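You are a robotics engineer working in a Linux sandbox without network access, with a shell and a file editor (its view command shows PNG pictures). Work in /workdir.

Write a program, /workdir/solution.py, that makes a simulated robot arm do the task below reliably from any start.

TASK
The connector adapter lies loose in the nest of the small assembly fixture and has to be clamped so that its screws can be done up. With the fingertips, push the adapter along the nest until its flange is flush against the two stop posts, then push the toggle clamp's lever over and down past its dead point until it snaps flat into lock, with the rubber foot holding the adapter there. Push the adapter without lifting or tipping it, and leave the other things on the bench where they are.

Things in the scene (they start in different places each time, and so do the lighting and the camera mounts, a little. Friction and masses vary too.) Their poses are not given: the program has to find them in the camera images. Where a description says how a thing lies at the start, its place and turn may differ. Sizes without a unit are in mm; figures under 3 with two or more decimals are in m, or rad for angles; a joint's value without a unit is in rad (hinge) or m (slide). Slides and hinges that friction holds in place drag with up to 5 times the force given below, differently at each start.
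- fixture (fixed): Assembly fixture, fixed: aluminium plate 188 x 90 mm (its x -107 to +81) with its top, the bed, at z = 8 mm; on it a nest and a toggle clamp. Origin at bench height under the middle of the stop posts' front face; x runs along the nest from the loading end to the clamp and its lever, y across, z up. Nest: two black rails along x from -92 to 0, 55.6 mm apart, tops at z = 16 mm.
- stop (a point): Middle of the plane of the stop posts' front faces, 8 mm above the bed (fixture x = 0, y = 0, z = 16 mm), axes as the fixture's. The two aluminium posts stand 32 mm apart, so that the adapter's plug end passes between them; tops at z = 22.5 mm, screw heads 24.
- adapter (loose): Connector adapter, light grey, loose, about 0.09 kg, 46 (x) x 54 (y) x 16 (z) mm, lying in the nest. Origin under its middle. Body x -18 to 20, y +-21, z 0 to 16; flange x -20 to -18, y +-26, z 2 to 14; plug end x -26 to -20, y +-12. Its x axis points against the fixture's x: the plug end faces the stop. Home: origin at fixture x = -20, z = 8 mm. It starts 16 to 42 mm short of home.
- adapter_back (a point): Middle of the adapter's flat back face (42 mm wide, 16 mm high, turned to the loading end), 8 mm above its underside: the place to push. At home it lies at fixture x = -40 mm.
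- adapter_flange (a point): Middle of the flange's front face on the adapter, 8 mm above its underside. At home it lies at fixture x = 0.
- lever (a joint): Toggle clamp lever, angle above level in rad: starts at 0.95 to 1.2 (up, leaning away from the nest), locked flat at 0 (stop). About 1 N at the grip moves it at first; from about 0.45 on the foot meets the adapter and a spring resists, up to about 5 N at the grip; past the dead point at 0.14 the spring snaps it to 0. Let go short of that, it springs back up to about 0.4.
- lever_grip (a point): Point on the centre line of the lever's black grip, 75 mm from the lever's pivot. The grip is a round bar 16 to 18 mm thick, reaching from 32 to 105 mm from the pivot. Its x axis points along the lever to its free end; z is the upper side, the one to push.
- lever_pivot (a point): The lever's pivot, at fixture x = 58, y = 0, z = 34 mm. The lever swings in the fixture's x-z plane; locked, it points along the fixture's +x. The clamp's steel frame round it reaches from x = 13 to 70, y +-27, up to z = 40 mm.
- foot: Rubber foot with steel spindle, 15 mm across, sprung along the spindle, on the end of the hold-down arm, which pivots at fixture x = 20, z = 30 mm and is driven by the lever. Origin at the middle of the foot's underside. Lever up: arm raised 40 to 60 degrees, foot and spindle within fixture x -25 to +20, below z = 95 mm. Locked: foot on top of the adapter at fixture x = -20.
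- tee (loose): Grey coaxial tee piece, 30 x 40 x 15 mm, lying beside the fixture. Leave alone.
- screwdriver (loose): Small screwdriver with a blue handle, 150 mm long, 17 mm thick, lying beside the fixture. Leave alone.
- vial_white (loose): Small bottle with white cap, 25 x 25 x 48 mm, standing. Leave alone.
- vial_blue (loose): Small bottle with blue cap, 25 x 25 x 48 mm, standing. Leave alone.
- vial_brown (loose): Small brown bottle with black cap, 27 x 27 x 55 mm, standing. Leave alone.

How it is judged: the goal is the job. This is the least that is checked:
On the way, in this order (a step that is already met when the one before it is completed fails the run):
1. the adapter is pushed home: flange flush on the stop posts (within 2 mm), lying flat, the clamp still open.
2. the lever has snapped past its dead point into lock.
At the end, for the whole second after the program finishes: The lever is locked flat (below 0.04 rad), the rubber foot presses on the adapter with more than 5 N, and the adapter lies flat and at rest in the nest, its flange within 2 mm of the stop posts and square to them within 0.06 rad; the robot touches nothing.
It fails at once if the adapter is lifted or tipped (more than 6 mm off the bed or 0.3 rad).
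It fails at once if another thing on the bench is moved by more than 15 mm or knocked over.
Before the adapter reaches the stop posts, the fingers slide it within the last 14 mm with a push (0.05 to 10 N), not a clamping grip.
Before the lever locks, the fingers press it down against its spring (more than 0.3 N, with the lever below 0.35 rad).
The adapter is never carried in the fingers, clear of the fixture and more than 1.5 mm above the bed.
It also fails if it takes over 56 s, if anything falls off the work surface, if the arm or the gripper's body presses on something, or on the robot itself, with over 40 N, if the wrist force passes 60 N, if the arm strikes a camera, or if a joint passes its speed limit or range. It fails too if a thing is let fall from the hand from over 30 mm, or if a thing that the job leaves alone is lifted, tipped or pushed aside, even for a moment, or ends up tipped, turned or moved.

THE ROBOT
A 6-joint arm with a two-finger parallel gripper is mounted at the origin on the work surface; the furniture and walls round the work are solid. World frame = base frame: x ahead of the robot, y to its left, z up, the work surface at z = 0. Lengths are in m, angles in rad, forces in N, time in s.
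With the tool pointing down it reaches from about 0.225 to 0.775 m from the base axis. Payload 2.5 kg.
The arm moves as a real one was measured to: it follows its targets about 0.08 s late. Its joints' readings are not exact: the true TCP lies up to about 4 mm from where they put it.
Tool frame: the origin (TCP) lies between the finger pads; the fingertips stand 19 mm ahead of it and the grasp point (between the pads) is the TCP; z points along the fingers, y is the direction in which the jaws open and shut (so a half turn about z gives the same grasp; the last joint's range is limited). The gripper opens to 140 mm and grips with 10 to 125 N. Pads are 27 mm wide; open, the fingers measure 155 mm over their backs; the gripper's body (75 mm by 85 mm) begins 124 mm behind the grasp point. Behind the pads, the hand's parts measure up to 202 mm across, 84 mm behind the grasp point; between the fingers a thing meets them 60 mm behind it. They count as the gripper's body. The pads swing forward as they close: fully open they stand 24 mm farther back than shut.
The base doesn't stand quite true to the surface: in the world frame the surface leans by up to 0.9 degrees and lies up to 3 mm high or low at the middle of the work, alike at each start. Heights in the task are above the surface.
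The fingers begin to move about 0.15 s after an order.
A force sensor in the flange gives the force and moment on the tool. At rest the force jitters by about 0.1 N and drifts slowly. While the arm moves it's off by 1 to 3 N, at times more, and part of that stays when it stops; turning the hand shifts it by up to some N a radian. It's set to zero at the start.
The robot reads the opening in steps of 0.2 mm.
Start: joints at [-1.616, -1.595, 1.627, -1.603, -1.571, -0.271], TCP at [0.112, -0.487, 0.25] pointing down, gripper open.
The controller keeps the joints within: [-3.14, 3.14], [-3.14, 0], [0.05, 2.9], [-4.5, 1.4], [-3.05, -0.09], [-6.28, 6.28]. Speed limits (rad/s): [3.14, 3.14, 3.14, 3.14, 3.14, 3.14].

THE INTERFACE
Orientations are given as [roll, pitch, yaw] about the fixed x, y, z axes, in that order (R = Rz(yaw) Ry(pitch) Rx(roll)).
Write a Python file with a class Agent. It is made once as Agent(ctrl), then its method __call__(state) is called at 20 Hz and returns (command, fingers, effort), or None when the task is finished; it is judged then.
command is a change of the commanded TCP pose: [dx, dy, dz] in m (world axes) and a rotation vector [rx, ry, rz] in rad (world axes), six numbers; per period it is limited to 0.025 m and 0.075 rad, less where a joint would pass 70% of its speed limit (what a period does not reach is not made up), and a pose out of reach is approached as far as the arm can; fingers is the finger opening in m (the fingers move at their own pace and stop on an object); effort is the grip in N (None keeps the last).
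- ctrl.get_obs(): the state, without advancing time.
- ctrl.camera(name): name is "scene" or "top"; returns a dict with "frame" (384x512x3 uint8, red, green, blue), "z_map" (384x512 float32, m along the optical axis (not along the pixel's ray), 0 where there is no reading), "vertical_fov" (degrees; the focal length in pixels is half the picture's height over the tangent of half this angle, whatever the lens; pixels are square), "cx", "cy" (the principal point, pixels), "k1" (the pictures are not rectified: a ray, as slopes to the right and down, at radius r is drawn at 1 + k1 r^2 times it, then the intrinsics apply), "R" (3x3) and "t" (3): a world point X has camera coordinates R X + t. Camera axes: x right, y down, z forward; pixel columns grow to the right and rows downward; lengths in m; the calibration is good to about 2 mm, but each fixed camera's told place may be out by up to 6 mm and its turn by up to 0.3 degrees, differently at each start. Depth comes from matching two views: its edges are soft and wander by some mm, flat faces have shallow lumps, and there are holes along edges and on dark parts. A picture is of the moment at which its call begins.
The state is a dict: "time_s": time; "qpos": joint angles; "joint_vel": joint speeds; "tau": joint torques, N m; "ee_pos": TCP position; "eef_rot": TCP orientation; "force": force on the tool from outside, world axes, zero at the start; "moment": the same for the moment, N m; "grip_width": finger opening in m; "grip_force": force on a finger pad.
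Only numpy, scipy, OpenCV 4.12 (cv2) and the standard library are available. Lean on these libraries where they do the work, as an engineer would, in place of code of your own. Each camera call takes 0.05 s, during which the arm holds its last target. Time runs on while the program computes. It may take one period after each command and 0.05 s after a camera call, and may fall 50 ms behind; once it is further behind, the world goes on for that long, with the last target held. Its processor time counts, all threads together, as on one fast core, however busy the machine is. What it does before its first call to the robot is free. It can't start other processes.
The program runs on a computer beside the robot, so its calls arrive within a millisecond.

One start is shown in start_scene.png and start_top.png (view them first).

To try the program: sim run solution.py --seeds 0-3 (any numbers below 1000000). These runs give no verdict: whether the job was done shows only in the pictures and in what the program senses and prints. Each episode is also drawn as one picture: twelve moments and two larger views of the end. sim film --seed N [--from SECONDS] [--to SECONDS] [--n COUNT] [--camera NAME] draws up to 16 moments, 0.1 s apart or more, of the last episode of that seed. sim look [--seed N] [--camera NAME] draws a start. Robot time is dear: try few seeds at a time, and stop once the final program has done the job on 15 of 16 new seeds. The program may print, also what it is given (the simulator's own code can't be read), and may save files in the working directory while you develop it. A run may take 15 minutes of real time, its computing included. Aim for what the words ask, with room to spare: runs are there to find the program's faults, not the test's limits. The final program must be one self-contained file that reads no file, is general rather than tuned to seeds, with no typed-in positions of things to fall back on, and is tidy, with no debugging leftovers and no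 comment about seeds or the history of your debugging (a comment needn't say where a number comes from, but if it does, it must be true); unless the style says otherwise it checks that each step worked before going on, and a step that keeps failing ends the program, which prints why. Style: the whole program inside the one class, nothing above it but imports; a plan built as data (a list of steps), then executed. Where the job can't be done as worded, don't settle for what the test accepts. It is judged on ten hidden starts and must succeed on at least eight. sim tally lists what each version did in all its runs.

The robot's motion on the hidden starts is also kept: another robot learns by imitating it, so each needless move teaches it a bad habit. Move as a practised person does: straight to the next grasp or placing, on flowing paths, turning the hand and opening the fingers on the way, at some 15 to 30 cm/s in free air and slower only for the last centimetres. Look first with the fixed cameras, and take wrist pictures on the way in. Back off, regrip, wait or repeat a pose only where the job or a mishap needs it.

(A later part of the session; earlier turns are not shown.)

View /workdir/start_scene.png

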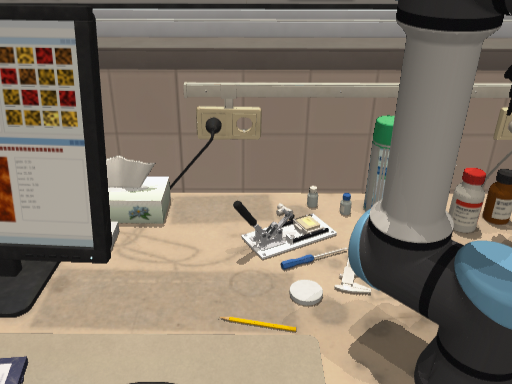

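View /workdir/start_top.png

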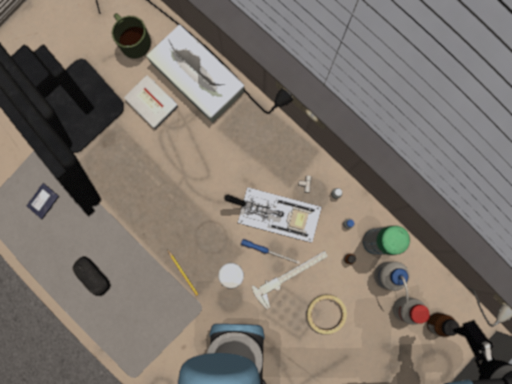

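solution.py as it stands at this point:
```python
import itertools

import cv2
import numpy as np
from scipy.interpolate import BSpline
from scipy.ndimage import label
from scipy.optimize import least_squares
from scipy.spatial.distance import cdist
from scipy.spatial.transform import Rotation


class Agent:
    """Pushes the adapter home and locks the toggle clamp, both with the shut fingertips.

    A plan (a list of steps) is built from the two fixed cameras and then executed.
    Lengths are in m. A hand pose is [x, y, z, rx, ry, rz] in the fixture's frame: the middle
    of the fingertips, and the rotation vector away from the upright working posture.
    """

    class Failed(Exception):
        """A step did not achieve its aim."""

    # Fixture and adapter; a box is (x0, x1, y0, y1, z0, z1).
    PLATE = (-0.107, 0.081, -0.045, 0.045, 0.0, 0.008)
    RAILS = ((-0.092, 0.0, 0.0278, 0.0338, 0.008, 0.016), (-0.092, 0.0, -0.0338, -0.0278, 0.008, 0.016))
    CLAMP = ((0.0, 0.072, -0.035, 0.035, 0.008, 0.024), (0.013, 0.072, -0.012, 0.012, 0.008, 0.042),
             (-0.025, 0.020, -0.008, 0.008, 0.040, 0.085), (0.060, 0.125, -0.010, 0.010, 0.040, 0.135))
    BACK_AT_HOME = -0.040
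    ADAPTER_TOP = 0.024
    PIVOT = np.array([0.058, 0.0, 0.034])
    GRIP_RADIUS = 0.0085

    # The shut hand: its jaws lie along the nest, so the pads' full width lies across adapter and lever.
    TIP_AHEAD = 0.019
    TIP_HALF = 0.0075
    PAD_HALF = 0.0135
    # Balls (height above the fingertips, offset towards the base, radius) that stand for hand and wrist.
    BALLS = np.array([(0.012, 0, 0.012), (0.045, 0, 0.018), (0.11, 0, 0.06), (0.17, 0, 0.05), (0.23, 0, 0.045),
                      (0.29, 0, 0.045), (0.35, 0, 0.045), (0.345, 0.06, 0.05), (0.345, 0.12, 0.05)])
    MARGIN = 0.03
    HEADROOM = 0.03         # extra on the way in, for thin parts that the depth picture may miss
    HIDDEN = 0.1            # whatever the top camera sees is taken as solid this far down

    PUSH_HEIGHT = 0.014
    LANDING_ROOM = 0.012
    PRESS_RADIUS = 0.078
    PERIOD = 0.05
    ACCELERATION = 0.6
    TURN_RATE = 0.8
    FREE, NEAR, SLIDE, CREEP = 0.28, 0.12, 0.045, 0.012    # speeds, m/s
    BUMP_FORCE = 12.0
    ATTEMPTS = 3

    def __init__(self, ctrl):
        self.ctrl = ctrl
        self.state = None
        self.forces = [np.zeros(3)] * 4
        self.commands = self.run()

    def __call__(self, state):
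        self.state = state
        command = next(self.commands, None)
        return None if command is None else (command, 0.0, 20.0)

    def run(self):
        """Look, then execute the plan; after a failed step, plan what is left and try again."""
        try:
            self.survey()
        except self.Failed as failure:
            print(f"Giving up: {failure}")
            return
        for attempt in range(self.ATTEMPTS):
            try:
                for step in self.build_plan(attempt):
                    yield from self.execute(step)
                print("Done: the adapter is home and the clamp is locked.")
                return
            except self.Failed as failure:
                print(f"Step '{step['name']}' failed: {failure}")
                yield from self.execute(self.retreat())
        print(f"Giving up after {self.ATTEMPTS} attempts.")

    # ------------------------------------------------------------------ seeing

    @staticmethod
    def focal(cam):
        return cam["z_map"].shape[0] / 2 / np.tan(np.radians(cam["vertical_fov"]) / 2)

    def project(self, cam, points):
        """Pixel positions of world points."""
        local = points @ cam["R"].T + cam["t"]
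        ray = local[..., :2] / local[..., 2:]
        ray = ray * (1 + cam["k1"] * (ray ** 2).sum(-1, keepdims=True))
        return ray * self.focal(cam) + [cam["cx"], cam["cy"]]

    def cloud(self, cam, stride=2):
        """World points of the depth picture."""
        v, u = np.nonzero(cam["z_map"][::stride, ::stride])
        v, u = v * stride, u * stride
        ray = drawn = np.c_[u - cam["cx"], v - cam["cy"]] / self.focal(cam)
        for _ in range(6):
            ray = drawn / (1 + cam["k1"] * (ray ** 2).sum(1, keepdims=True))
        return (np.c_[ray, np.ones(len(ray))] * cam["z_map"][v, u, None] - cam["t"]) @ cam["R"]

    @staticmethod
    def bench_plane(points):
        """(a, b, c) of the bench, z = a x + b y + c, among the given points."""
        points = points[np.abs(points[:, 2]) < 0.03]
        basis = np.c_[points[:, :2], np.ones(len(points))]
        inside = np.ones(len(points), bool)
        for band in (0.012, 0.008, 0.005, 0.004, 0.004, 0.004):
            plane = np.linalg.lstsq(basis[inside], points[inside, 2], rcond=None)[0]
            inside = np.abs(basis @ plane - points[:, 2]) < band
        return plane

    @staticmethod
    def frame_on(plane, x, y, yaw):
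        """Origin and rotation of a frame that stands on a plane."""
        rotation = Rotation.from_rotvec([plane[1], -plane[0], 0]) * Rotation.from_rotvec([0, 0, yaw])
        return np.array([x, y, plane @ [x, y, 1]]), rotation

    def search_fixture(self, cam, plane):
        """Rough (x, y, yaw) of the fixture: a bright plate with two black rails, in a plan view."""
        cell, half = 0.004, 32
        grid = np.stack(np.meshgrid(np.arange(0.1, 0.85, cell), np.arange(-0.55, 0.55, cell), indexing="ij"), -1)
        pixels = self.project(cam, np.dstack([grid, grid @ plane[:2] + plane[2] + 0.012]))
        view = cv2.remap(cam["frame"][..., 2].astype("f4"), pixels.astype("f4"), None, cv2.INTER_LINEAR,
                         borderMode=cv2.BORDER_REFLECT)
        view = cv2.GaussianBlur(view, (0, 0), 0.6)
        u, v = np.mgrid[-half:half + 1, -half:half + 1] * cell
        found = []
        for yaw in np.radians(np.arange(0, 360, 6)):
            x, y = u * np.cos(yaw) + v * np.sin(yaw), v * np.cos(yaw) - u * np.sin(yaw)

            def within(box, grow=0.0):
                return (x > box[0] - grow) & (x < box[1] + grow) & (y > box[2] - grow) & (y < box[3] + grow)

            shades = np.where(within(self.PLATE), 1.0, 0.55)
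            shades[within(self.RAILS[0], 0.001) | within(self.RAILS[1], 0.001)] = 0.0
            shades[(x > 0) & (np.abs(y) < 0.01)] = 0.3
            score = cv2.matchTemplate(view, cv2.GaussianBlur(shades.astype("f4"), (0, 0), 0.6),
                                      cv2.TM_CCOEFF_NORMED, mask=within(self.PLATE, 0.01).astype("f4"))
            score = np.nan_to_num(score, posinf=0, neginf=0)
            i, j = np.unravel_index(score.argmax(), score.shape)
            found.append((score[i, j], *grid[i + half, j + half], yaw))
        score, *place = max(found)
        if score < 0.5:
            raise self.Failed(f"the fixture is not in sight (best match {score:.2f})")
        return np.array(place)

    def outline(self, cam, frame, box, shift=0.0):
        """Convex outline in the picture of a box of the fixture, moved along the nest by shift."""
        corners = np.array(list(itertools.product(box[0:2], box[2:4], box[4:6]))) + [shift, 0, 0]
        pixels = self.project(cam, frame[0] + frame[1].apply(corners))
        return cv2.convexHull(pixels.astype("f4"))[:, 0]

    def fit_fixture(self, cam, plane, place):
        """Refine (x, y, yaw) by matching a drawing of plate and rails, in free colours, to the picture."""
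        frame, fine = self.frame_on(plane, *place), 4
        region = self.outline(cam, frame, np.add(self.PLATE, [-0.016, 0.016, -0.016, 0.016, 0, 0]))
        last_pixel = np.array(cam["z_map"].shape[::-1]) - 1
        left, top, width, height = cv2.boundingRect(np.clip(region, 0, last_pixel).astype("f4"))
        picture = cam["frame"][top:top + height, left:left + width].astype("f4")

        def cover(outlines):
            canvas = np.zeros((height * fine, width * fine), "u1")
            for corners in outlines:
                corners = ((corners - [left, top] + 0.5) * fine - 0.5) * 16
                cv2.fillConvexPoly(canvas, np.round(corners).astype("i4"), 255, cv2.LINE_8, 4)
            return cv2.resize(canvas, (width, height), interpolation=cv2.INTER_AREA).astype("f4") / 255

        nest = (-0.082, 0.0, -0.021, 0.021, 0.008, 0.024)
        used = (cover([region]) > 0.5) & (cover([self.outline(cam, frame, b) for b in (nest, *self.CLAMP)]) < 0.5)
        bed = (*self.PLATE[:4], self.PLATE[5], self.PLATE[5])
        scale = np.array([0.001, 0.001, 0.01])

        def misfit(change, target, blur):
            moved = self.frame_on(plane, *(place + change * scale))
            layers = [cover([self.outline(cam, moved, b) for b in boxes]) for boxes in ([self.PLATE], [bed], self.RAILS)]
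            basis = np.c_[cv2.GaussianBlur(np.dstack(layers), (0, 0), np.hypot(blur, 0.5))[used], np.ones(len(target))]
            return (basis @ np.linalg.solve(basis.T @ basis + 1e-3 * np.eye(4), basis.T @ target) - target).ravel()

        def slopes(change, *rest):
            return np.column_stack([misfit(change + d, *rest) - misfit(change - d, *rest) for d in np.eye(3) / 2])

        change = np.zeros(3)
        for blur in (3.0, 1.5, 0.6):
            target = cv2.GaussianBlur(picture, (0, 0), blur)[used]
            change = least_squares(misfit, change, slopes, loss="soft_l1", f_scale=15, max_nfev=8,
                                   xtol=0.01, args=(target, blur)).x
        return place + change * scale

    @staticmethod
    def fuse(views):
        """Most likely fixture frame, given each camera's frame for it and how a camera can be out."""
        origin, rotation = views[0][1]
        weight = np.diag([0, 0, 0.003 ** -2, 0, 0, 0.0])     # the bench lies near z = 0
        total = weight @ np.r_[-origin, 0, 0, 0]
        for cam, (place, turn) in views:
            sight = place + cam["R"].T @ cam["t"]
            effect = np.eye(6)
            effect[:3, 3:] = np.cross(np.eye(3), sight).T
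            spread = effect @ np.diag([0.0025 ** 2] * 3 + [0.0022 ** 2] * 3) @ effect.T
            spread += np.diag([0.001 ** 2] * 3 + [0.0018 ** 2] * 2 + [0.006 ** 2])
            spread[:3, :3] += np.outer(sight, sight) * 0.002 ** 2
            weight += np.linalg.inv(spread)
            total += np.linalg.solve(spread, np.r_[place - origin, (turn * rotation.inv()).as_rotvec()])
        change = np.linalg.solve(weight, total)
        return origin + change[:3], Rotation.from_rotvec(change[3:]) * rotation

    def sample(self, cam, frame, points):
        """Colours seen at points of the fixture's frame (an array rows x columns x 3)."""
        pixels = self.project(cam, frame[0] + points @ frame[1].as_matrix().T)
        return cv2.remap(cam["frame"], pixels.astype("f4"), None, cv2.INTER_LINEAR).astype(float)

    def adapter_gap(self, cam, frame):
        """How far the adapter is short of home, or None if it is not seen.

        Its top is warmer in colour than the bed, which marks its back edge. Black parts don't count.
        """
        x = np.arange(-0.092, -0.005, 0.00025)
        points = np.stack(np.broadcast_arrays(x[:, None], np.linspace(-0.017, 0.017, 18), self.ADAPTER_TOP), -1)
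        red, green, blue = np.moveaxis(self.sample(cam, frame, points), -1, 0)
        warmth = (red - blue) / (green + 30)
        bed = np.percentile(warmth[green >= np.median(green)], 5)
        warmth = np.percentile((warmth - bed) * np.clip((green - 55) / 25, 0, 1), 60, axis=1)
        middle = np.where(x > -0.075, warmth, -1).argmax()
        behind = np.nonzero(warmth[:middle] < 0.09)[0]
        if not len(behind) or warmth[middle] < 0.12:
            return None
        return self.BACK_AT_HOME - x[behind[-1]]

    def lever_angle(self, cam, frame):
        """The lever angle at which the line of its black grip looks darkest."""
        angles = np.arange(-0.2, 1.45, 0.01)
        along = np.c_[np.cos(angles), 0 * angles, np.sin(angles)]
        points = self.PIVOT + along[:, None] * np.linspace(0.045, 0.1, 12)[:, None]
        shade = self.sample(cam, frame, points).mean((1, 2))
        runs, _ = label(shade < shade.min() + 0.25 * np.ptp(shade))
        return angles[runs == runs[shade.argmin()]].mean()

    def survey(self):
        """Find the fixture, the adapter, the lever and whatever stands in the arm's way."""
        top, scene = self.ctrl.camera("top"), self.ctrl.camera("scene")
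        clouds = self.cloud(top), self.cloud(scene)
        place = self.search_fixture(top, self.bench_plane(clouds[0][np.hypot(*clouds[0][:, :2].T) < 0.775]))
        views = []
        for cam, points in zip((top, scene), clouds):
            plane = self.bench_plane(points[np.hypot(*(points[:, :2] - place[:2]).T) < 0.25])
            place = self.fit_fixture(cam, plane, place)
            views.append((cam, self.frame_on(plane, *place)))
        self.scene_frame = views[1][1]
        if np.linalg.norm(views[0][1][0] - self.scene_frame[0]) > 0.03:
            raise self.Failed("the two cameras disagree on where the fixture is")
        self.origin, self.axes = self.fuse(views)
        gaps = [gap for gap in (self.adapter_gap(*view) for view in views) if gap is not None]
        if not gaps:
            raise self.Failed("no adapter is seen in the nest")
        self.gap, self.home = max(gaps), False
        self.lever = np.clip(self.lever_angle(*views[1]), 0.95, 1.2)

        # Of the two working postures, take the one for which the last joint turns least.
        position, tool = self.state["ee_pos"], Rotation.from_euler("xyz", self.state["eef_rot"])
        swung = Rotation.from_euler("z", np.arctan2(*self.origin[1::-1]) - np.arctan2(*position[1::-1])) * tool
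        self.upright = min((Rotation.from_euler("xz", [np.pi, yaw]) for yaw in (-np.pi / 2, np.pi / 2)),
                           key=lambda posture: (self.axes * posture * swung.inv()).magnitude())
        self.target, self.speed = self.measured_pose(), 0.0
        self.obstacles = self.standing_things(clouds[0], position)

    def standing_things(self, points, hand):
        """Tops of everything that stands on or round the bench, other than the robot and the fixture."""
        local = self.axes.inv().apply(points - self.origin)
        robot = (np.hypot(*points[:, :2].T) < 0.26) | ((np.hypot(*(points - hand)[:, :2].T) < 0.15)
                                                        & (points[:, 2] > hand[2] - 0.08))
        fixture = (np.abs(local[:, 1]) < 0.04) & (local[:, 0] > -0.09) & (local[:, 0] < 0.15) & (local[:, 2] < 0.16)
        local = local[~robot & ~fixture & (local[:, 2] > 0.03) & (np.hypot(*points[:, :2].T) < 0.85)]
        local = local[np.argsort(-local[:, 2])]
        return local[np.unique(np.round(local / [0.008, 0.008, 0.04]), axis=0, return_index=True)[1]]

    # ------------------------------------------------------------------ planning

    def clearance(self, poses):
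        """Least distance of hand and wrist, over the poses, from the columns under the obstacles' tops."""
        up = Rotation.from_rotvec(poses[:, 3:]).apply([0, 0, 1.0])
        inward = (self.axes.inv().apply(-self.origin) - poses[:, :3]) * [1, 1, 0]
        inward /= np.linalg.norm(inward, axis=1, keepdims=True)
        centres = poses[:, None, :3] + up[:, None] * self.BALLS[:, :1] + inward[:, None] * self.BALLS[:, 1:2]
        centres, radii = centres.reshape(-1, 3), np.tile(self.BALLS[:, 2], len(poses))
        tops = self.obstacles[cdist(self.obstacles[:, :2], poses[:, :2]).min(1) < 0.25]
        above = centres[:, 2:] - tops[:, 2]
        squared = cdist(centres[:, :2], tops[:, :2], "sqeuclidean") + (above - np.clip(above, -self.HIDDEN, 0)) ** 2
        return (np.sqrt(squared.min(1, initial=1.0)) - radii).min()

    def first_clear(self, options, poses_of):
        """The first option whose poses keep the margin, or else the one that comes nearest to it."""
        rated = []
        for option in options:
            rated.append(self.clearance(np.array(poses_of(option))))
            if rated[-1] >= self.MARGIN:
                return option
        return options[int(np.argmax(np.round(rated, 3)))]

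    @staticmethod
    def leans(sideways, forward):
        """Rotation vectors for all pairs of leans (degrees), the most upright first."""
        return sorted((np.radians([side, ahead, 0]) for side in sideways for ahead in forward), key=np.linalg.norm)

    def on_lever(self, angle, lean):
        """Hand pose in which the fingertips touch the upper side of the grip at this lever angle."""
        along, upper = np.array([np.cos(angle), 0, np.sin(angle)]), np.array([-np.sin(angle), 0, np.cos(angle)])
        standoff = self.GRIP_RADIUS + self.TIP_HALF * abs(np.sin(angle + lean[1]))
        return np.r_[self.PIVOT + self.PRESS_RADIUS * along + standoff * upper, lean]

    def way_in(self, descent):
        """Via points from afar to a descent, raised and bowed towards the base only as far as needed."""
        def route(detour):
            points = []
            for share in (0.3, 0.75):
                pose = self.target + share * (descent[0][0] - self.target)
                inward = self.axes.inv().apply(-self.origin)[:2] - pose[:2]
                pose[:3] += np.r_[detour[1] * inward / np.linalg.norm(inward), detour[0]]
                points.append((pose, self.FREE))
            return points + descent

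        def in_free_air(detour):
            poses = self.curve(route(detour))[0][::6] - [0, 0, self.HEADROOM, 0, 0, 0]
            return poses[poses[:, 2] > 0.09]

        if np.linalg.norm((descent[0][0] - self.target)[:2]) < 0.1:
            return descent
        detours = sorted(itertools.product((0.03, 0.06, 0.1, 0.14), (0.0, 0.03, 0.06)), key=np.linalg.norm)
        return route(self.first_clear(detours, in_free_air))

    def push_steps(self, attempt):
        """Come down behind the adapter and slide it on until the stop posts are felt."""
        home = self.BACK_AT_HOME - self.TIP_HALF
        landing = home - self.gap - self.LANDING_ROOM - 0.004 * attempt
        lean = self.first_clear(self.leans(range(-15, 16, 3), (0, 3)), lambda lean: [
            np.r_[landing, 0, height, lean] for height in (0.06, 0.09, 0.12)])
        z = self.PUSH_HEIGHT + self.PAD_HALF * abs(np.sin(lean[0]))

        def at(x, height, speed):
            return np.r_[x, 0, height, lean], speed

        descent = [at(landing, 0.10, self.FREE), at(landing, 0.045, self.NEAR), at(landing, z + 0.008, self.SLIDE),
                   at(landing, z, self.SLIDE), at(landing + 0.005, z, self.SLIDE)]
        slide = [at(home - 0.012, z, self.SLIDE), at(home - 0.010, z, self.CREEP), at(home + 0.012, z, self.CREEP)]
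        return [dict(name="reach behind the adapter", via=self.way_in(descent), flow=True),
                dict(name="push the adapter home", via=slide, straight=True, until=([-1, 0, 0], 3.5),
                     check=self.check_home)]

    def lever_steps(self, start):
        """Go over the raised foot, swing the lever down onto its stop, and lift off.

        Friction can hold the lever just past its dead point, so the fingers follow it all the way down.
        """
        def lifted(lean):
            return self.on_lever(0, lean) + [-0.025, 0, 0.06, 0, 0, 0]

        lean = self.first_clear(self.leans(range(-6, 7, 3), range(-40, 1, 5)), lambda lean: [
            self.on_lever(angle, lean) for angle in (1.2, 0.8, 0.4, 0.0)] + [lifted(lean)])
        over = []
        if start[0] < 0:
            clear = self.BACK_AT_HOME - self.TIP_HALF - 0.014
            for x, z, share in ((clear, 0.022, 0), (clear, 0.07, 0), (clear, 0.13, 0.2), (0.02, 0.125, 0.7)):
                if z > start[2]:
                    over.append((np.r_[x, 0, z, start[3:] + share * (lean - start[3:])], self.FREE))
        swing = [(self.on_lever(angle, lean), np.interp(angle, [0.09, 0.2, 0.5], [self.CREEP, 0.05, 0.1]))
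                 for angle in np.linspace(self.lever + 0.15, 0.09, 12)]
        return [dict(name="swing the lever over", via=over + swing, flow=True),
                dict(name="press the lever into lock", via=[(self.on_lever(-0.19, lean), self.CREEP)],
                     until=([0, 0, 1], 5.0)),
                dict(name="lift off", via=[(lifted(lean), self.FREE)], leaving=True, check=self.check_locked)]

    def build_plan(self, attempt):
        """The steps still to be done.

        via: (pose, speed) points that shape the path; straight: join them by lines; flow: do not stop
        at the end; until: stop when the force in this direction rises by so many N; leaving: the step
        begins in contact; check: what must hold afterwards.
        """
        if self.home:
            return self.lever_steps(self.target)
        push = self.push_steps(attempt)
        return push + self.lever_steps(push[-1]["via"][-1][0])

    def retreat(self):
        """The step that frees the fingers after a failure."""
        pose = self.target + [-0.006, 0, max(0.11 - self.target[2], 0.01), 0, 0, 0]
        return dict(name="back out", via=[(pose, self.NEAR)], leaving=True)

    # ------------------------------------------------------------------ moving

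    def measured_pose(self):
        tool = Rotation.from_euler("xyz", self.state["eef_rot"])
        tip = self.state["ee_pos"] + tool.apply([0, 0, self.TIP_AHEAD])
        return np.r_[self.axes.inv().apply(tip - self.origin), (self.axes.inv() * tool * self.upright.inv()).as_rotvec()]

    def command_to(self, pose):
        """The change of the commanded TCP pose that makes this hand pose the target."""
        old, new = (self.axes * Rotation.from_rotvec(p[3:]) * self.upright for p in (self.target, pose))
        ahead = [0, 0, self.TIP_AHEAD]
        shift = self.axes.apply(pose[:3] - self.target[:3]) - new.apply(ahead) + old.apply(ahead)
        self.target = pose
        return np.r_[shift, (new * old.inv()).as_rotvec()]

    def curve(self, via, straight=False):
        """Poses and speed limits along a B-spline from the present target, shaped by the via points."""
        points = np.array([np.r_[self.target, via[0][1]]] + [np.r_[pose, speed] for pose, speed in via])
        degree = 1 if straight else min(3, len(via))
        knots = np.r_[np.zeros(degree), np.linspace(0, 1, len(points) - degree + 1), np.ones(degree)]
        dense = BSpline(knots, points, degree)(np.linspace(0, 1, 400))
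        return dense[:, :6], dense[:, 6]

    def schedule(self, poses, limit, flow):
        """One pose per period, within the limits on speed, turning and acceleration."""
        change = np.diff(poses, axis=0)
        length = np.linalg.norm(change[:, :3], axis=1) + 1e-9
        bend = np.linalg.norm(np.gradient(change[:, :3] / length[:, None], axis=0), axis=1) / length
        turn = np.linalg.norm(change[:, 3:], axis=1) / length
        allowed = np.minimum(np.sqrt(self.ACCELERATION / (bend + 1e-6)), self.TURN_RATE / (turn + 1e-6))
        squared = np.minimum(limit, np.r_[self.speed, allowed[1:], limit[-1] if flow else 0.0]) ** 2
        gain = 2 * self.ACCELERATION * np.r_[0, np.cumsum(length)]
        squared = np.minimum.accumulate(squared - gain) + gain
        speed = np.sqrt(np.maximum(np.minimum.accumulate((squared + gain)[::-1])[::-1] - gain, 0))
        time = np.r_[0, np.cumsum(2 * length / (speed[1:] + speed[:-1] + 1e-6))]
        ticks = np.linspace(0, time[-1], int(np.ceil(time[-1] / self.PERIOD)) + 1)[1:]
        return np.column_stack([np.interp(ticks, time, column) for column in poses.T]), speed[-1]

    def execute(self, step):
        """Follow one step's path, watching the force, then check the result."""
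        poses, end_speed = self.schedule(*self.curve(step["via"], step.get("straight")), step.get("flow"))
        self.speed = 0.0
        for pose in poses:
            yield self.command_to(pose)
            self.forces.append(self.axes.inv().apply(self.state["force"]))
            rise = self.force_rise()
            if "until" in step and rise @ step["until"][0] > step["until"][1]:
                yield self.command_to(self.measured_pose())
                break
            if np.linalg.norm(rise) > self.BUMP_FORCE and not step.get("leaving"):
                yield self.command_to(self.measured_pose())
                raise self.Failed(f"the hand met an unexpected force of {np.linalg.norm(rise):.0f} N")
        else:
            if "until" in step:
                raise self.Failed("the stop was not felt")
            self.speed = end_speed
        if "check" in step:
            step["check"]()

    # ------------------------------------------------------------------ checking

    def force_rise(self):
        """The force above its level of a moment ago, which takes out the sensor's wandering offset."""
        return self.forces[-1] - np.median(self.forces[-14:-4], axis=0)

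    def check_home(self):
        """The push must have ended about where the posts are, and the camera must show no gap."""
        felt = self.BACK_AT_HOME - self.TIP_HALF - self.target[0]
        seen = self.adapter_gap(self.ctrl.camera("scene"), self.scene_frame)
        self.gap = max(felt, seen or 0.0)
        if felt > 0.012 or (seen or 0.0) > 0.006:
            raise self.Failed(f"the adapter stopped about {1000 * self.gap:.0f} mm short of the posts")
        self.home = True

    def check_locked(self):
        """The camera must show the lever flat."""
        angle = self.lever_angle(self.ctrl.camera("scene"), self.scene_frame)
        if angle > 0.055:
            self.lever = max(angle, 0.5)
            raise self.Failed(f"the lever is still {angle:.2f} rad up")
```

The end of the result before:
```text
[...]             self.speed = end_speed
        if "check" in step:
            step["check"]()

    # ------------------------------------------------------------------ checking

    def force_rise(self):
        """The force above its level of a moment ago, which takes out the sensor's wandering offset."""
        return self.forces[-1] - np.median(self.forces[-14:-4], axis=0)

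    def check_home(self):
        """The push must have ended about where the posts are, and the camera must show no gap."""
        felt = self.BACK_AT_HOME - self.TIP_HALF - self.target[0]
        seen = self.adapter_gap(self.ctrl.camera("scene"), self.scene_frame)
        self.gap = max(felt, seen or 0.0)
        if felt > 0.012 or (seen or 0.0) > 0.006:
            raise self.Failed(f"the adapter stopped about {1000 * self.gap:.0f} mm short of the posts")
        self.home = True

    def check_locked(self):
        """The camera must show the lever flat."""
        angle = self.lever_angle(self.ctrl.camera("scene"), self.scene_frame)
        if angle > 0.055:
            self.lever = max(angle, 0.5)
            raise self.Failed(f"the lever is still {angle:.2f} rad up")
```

```bash
cd /workdir; python3 - <<'E'
s=open('solution.py').read()
def R(a,b):
    global s
    assert a in s,a
    s=s.replace(a,b)
R('''    def outline(self, cam, frame, box, shift=0.0):
        """Convex outline in the picture of a box of the fixture, moved along the nest by shift."""
        corners = np.array(list(itertools.product(box[0:2], box[2:4], box[4:6]))) + [shift, 0, 0]
''','''    def outline(self, cam, frame, box):
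        """Convex outline in the picture of a box of the fixture."""
        corners = list(itertools.product(box[0:2], box[2:4], box[4:6]))
''')
R('''            layers = [cover([self.outline(cam, moved, b) for b in boxes]) for boxes in ([self.PLATE], [bed], self.RAILS)]
''','''            layers = [cover([self.outline(cam, moved, box) for box in boxes]) for boxes in parts]
''')
R('''        bed = (*self.PLATE[:4], self.PLATE[5], self.PLATE[5])
''','''        bed = (*self.PLATE[:4], self.PLATE[5], self.PLATE[5])
        parts = [self.PLATE], [bed], self.RAILS
''')
R('''        return np.r_[self.axes.inv().apply(tip - self.origin), (self.axes.inv() * tool * self.upright.inv()).as_rotvec()]
''','''        turn = self.axes.inv() * tool * self.upright.inv()
        return np.r_[self.axes.inv().apply(tip - self.origin), turn.as_rotvec()]
''')
R('''    def measured_pose(self):
''','''    def measured_pose(self):
        """The hand pose according to the joints' readings."""
''')
a=s.index('    def check_home')
s=s[:a]+'''    def check_home(self):
        """The push must have ended at the posts. Touch and sight can each be some mm out, so both are heard."""
        felt = self.BACK_AT_HOME - self.TIP_HALF - self.target[0]
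        seen = self.adapter_gap(self.ctrl.camera("scene"), self.scene_frame)
        self.gap = max(felt, seen or 0.0)
        if felt > 0.012 or min(felt, seen or 0.0) > 0.005:
            raise self.Failed(f"the adapter stopped about {1000 * self.gap:.0f} mm short of the posts")
        self.home = True
        sight = "it is hidden" if seen is None else f"it is seen {1000 * seen:.1f} mm from home"
        print(f"Adapter pushed: the posts were felt {1000 * felt:.1f} mm before their expected place; {sight}.")

    def check_locked(self):
        """Having been pressed onto its stop, the lever must be seen to stay flat."""
        angle = self.lever_angle(self.ctrl.camera("scene"), self.scene_frame)
        if angle > 0.055:
            self.lever = max(angle, 0.5)
            raise self.Failed(f"the lever is still {angle:.2f} rad up")
        print(f"Lever pressed onto its stop: it is seen at {angle:.3f} rad.")
'''
R("so both are heard","so both count")
R('''    # Fixture and adapter; a box is (x0, x1, y0, y1, z0, z1).
''','''    # Sizes in the fixture's own frame; a box is (x0, x1, y0, y1, z0, z1). CLAMP is where moving parts can be.
''')
R('''    PUSH_HEIGHT = 0.014
    LANDING_ROOM = 0.012
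    PRESS_RADIUS = 0.078
''','''    PUSH_HEIGHT = 0.014     # of the fingertips' lowest corner above the bench
    LANDING_ROOM = 0.012    # between fingers and adapter on the way down
    PRESS_RADIUS = 0.078    # from the lever's pivot
''')
R('''        self.forces = [np.zeros(3)] * 4
''','''        self.forces = [np.zeros(3)] * 4     # history, in the fixture's axes
''')
open('solution.py','w').write(s)
E
awk 'length>120' solution.py
cat solution.py > dev.py; cat >> dev.py <<'E'

_B=Agent
class Agent(_B):
    def build_plan(s,attempt):
        p=super().build_plan(attempt)
        if attempt==0:
            p[2]['via']=p[2]['via'][:-2]; p[2]['flow']=False; del p[3]
        return p
E
sim run dev.py --seeds 0
```

```text
seed 0: ran (12.58 s, 0.53 s of it while the program computed)
  peaks (forces smoothed over 0.04 s; joint_speed as a share of its limit): {'wrist_N': 10.13, 'joint_speed': 0.23}
  printed:
    Adapter pushed: the posts were felt 0.6 mm before their expected place; it is seen 0.7 mm from home.
    Step 'lift off' failed: the lever is still 0.36 rad up
    Lever pressed onto its stop: it is seen at 0.015 rad.
    Done: the adapter is home and the clamp is locked.
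seed 0 drawn, picture: /workdir/pics/film_19_0.png
1 run
```

```bash
cd /workdir; sim run solution.py --seeds 100-103; sim run solution.py --seeds 104-107
```

```text
seed 100: ran (11.39 s, 0.49 s of it while the program computed)
  peaks (forces smoothed over 0.04 s; joint_speed as a share of its limit): {'wrist_N': 8.44, 'joint_speed': 0.23}
  printed:
    Adapter pushed: the posts were felt -3.0 mm before their expected place; it is seen 0.7 mm from home.
    Lever pressed onto its stop: it is seen at 0.015 rad.
    Done: the adapter is home and the clamp is locked.
seed 101: ran (11.05 s, 0.5 s of it while the program computed)
  peaks (forces smoothed over 0.04 s; joint_speed as a share of its limit): {'wrist_N': 10.62, 'joint_speed': 0.23}
  printed:
    Adapter pushed: the posts were felt 4.1 mm before their expected place; it is seen 0.7 mm from home.
    Lever pressed onto its stop: it is seen at 0.010 rad.
    Done: the adapter is home and the clamp is locked.
seed 102: ran (11.17 s, 0.53 s of it while the program computed)
  peaks (forces smoothed over 0.04 s; joint_speed as a share of its limit): {'wrist_N': 6.45, 'joint_speed': 0.23}
  printed:
    Adapter pushed: the posts were felt 4.0 mm before their expected place; it is seen 1.7 mm from home.
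    Lever pressed onto its stop: it is seen at 0.025 rad.
    Done: the adapter is home and the clamp is locked.
seed 103: ran (11.07 s, 0.52 s of it while the program computed)
  peaks (forces smoothed over 0.04 s; joint_speed as a share of its limit): {'wrist_N': 8.68, 'joint_speed': 0.22}
  printed:
    Adapter pushed: the posts were felt 3.4 mm before their expected place; it is seen 1.0 mm from home.
    Lever pressed onto its stop: it is seen at -0.005 rad.
    Done: the adapter is home and the clamp is locked.
seed 100 drawn, picture: /workdir/pics/film_23_100.png
seed 101 drawn, picture: /workdir/pics/film_23_101.png
seed 102 drawn, picture: /workdir/pics/film_23_102.png
seed 103 drawn, picture: /workdir/pics/film_23_103.png
4 run
seed 104: ran (10.82 s, 0.52 s of it while the program computed)
  peaks (forces smoothed over 0.04 s; joint_speed as a share of its limit): {'wrist_N': 9.16, 'joint_speed': 0.23}
  printed:
    Adapter pushed: the posts were felt 1.5 mm before their expected place; it is seen -0.3 mm from home.
    Lever pressed onto its stop: it is seen at 0.020 rad.
    Done: the adapter is home and the clamp is locked.
seed 105: ran (11.13 s, 0.53 s of it while the program computed)
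  peaks (forces smoothed over 0.04 s; joint_speed as a share of its limit): {'wrist_N': 10.65, 'joint_speed': 0.24}
  printed:
    Adapter pushed: the posts were felt 5.2 mm before their expected place; it is seen 3.0 mm from home.
    Lever pressed onto its stop: it is seen at 0.010 rad.
    Done: the adapter is home and the clamp is locked.
seed 106: ran (11.12 s, 0.52 s of it while the program computed)
  peaks (forces smoothed over 0.04 s; joint_speed as a share of its limit): {'wrist_N': 9.32, 'joint_speed': 0.23}
  printed:
    Adapter pushed: the posts were felt 1.0 mm before their expected place; it is seen -0.3 mm from home.
    Lever pressed onto its stop: it is seen at 0.025 rad.
    Done: the adapter is home and the clamp is locked.
seed 107: ran (11.37 s, 0.53 s of it while the program computed)
  peaks (forces smoothed over 0.04 s; joint_speed as a share of its limit): {'wrist_N': 11.88, 'joint_speed': 0.23}
  printed:
    Adapter pushed: the posts were felt -2.8 mm before their expected place; it is seen 2.7 mm from home.
    Lever pressed onto its stop: it is seen at 0.020 rad.
    Done: the adapter is home and the clamp is locked.
seed 104 drawn, picture: /workdir/pics/film_27_104.png
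seed 105 drawn, picture: /workdir/pics/film_27_105.png
seed 106 drawn, picture: /workdir/pics/film_27_106.png
seed 107 drawn, picture: /workdir/pics/film_27_107.png
4 run
```

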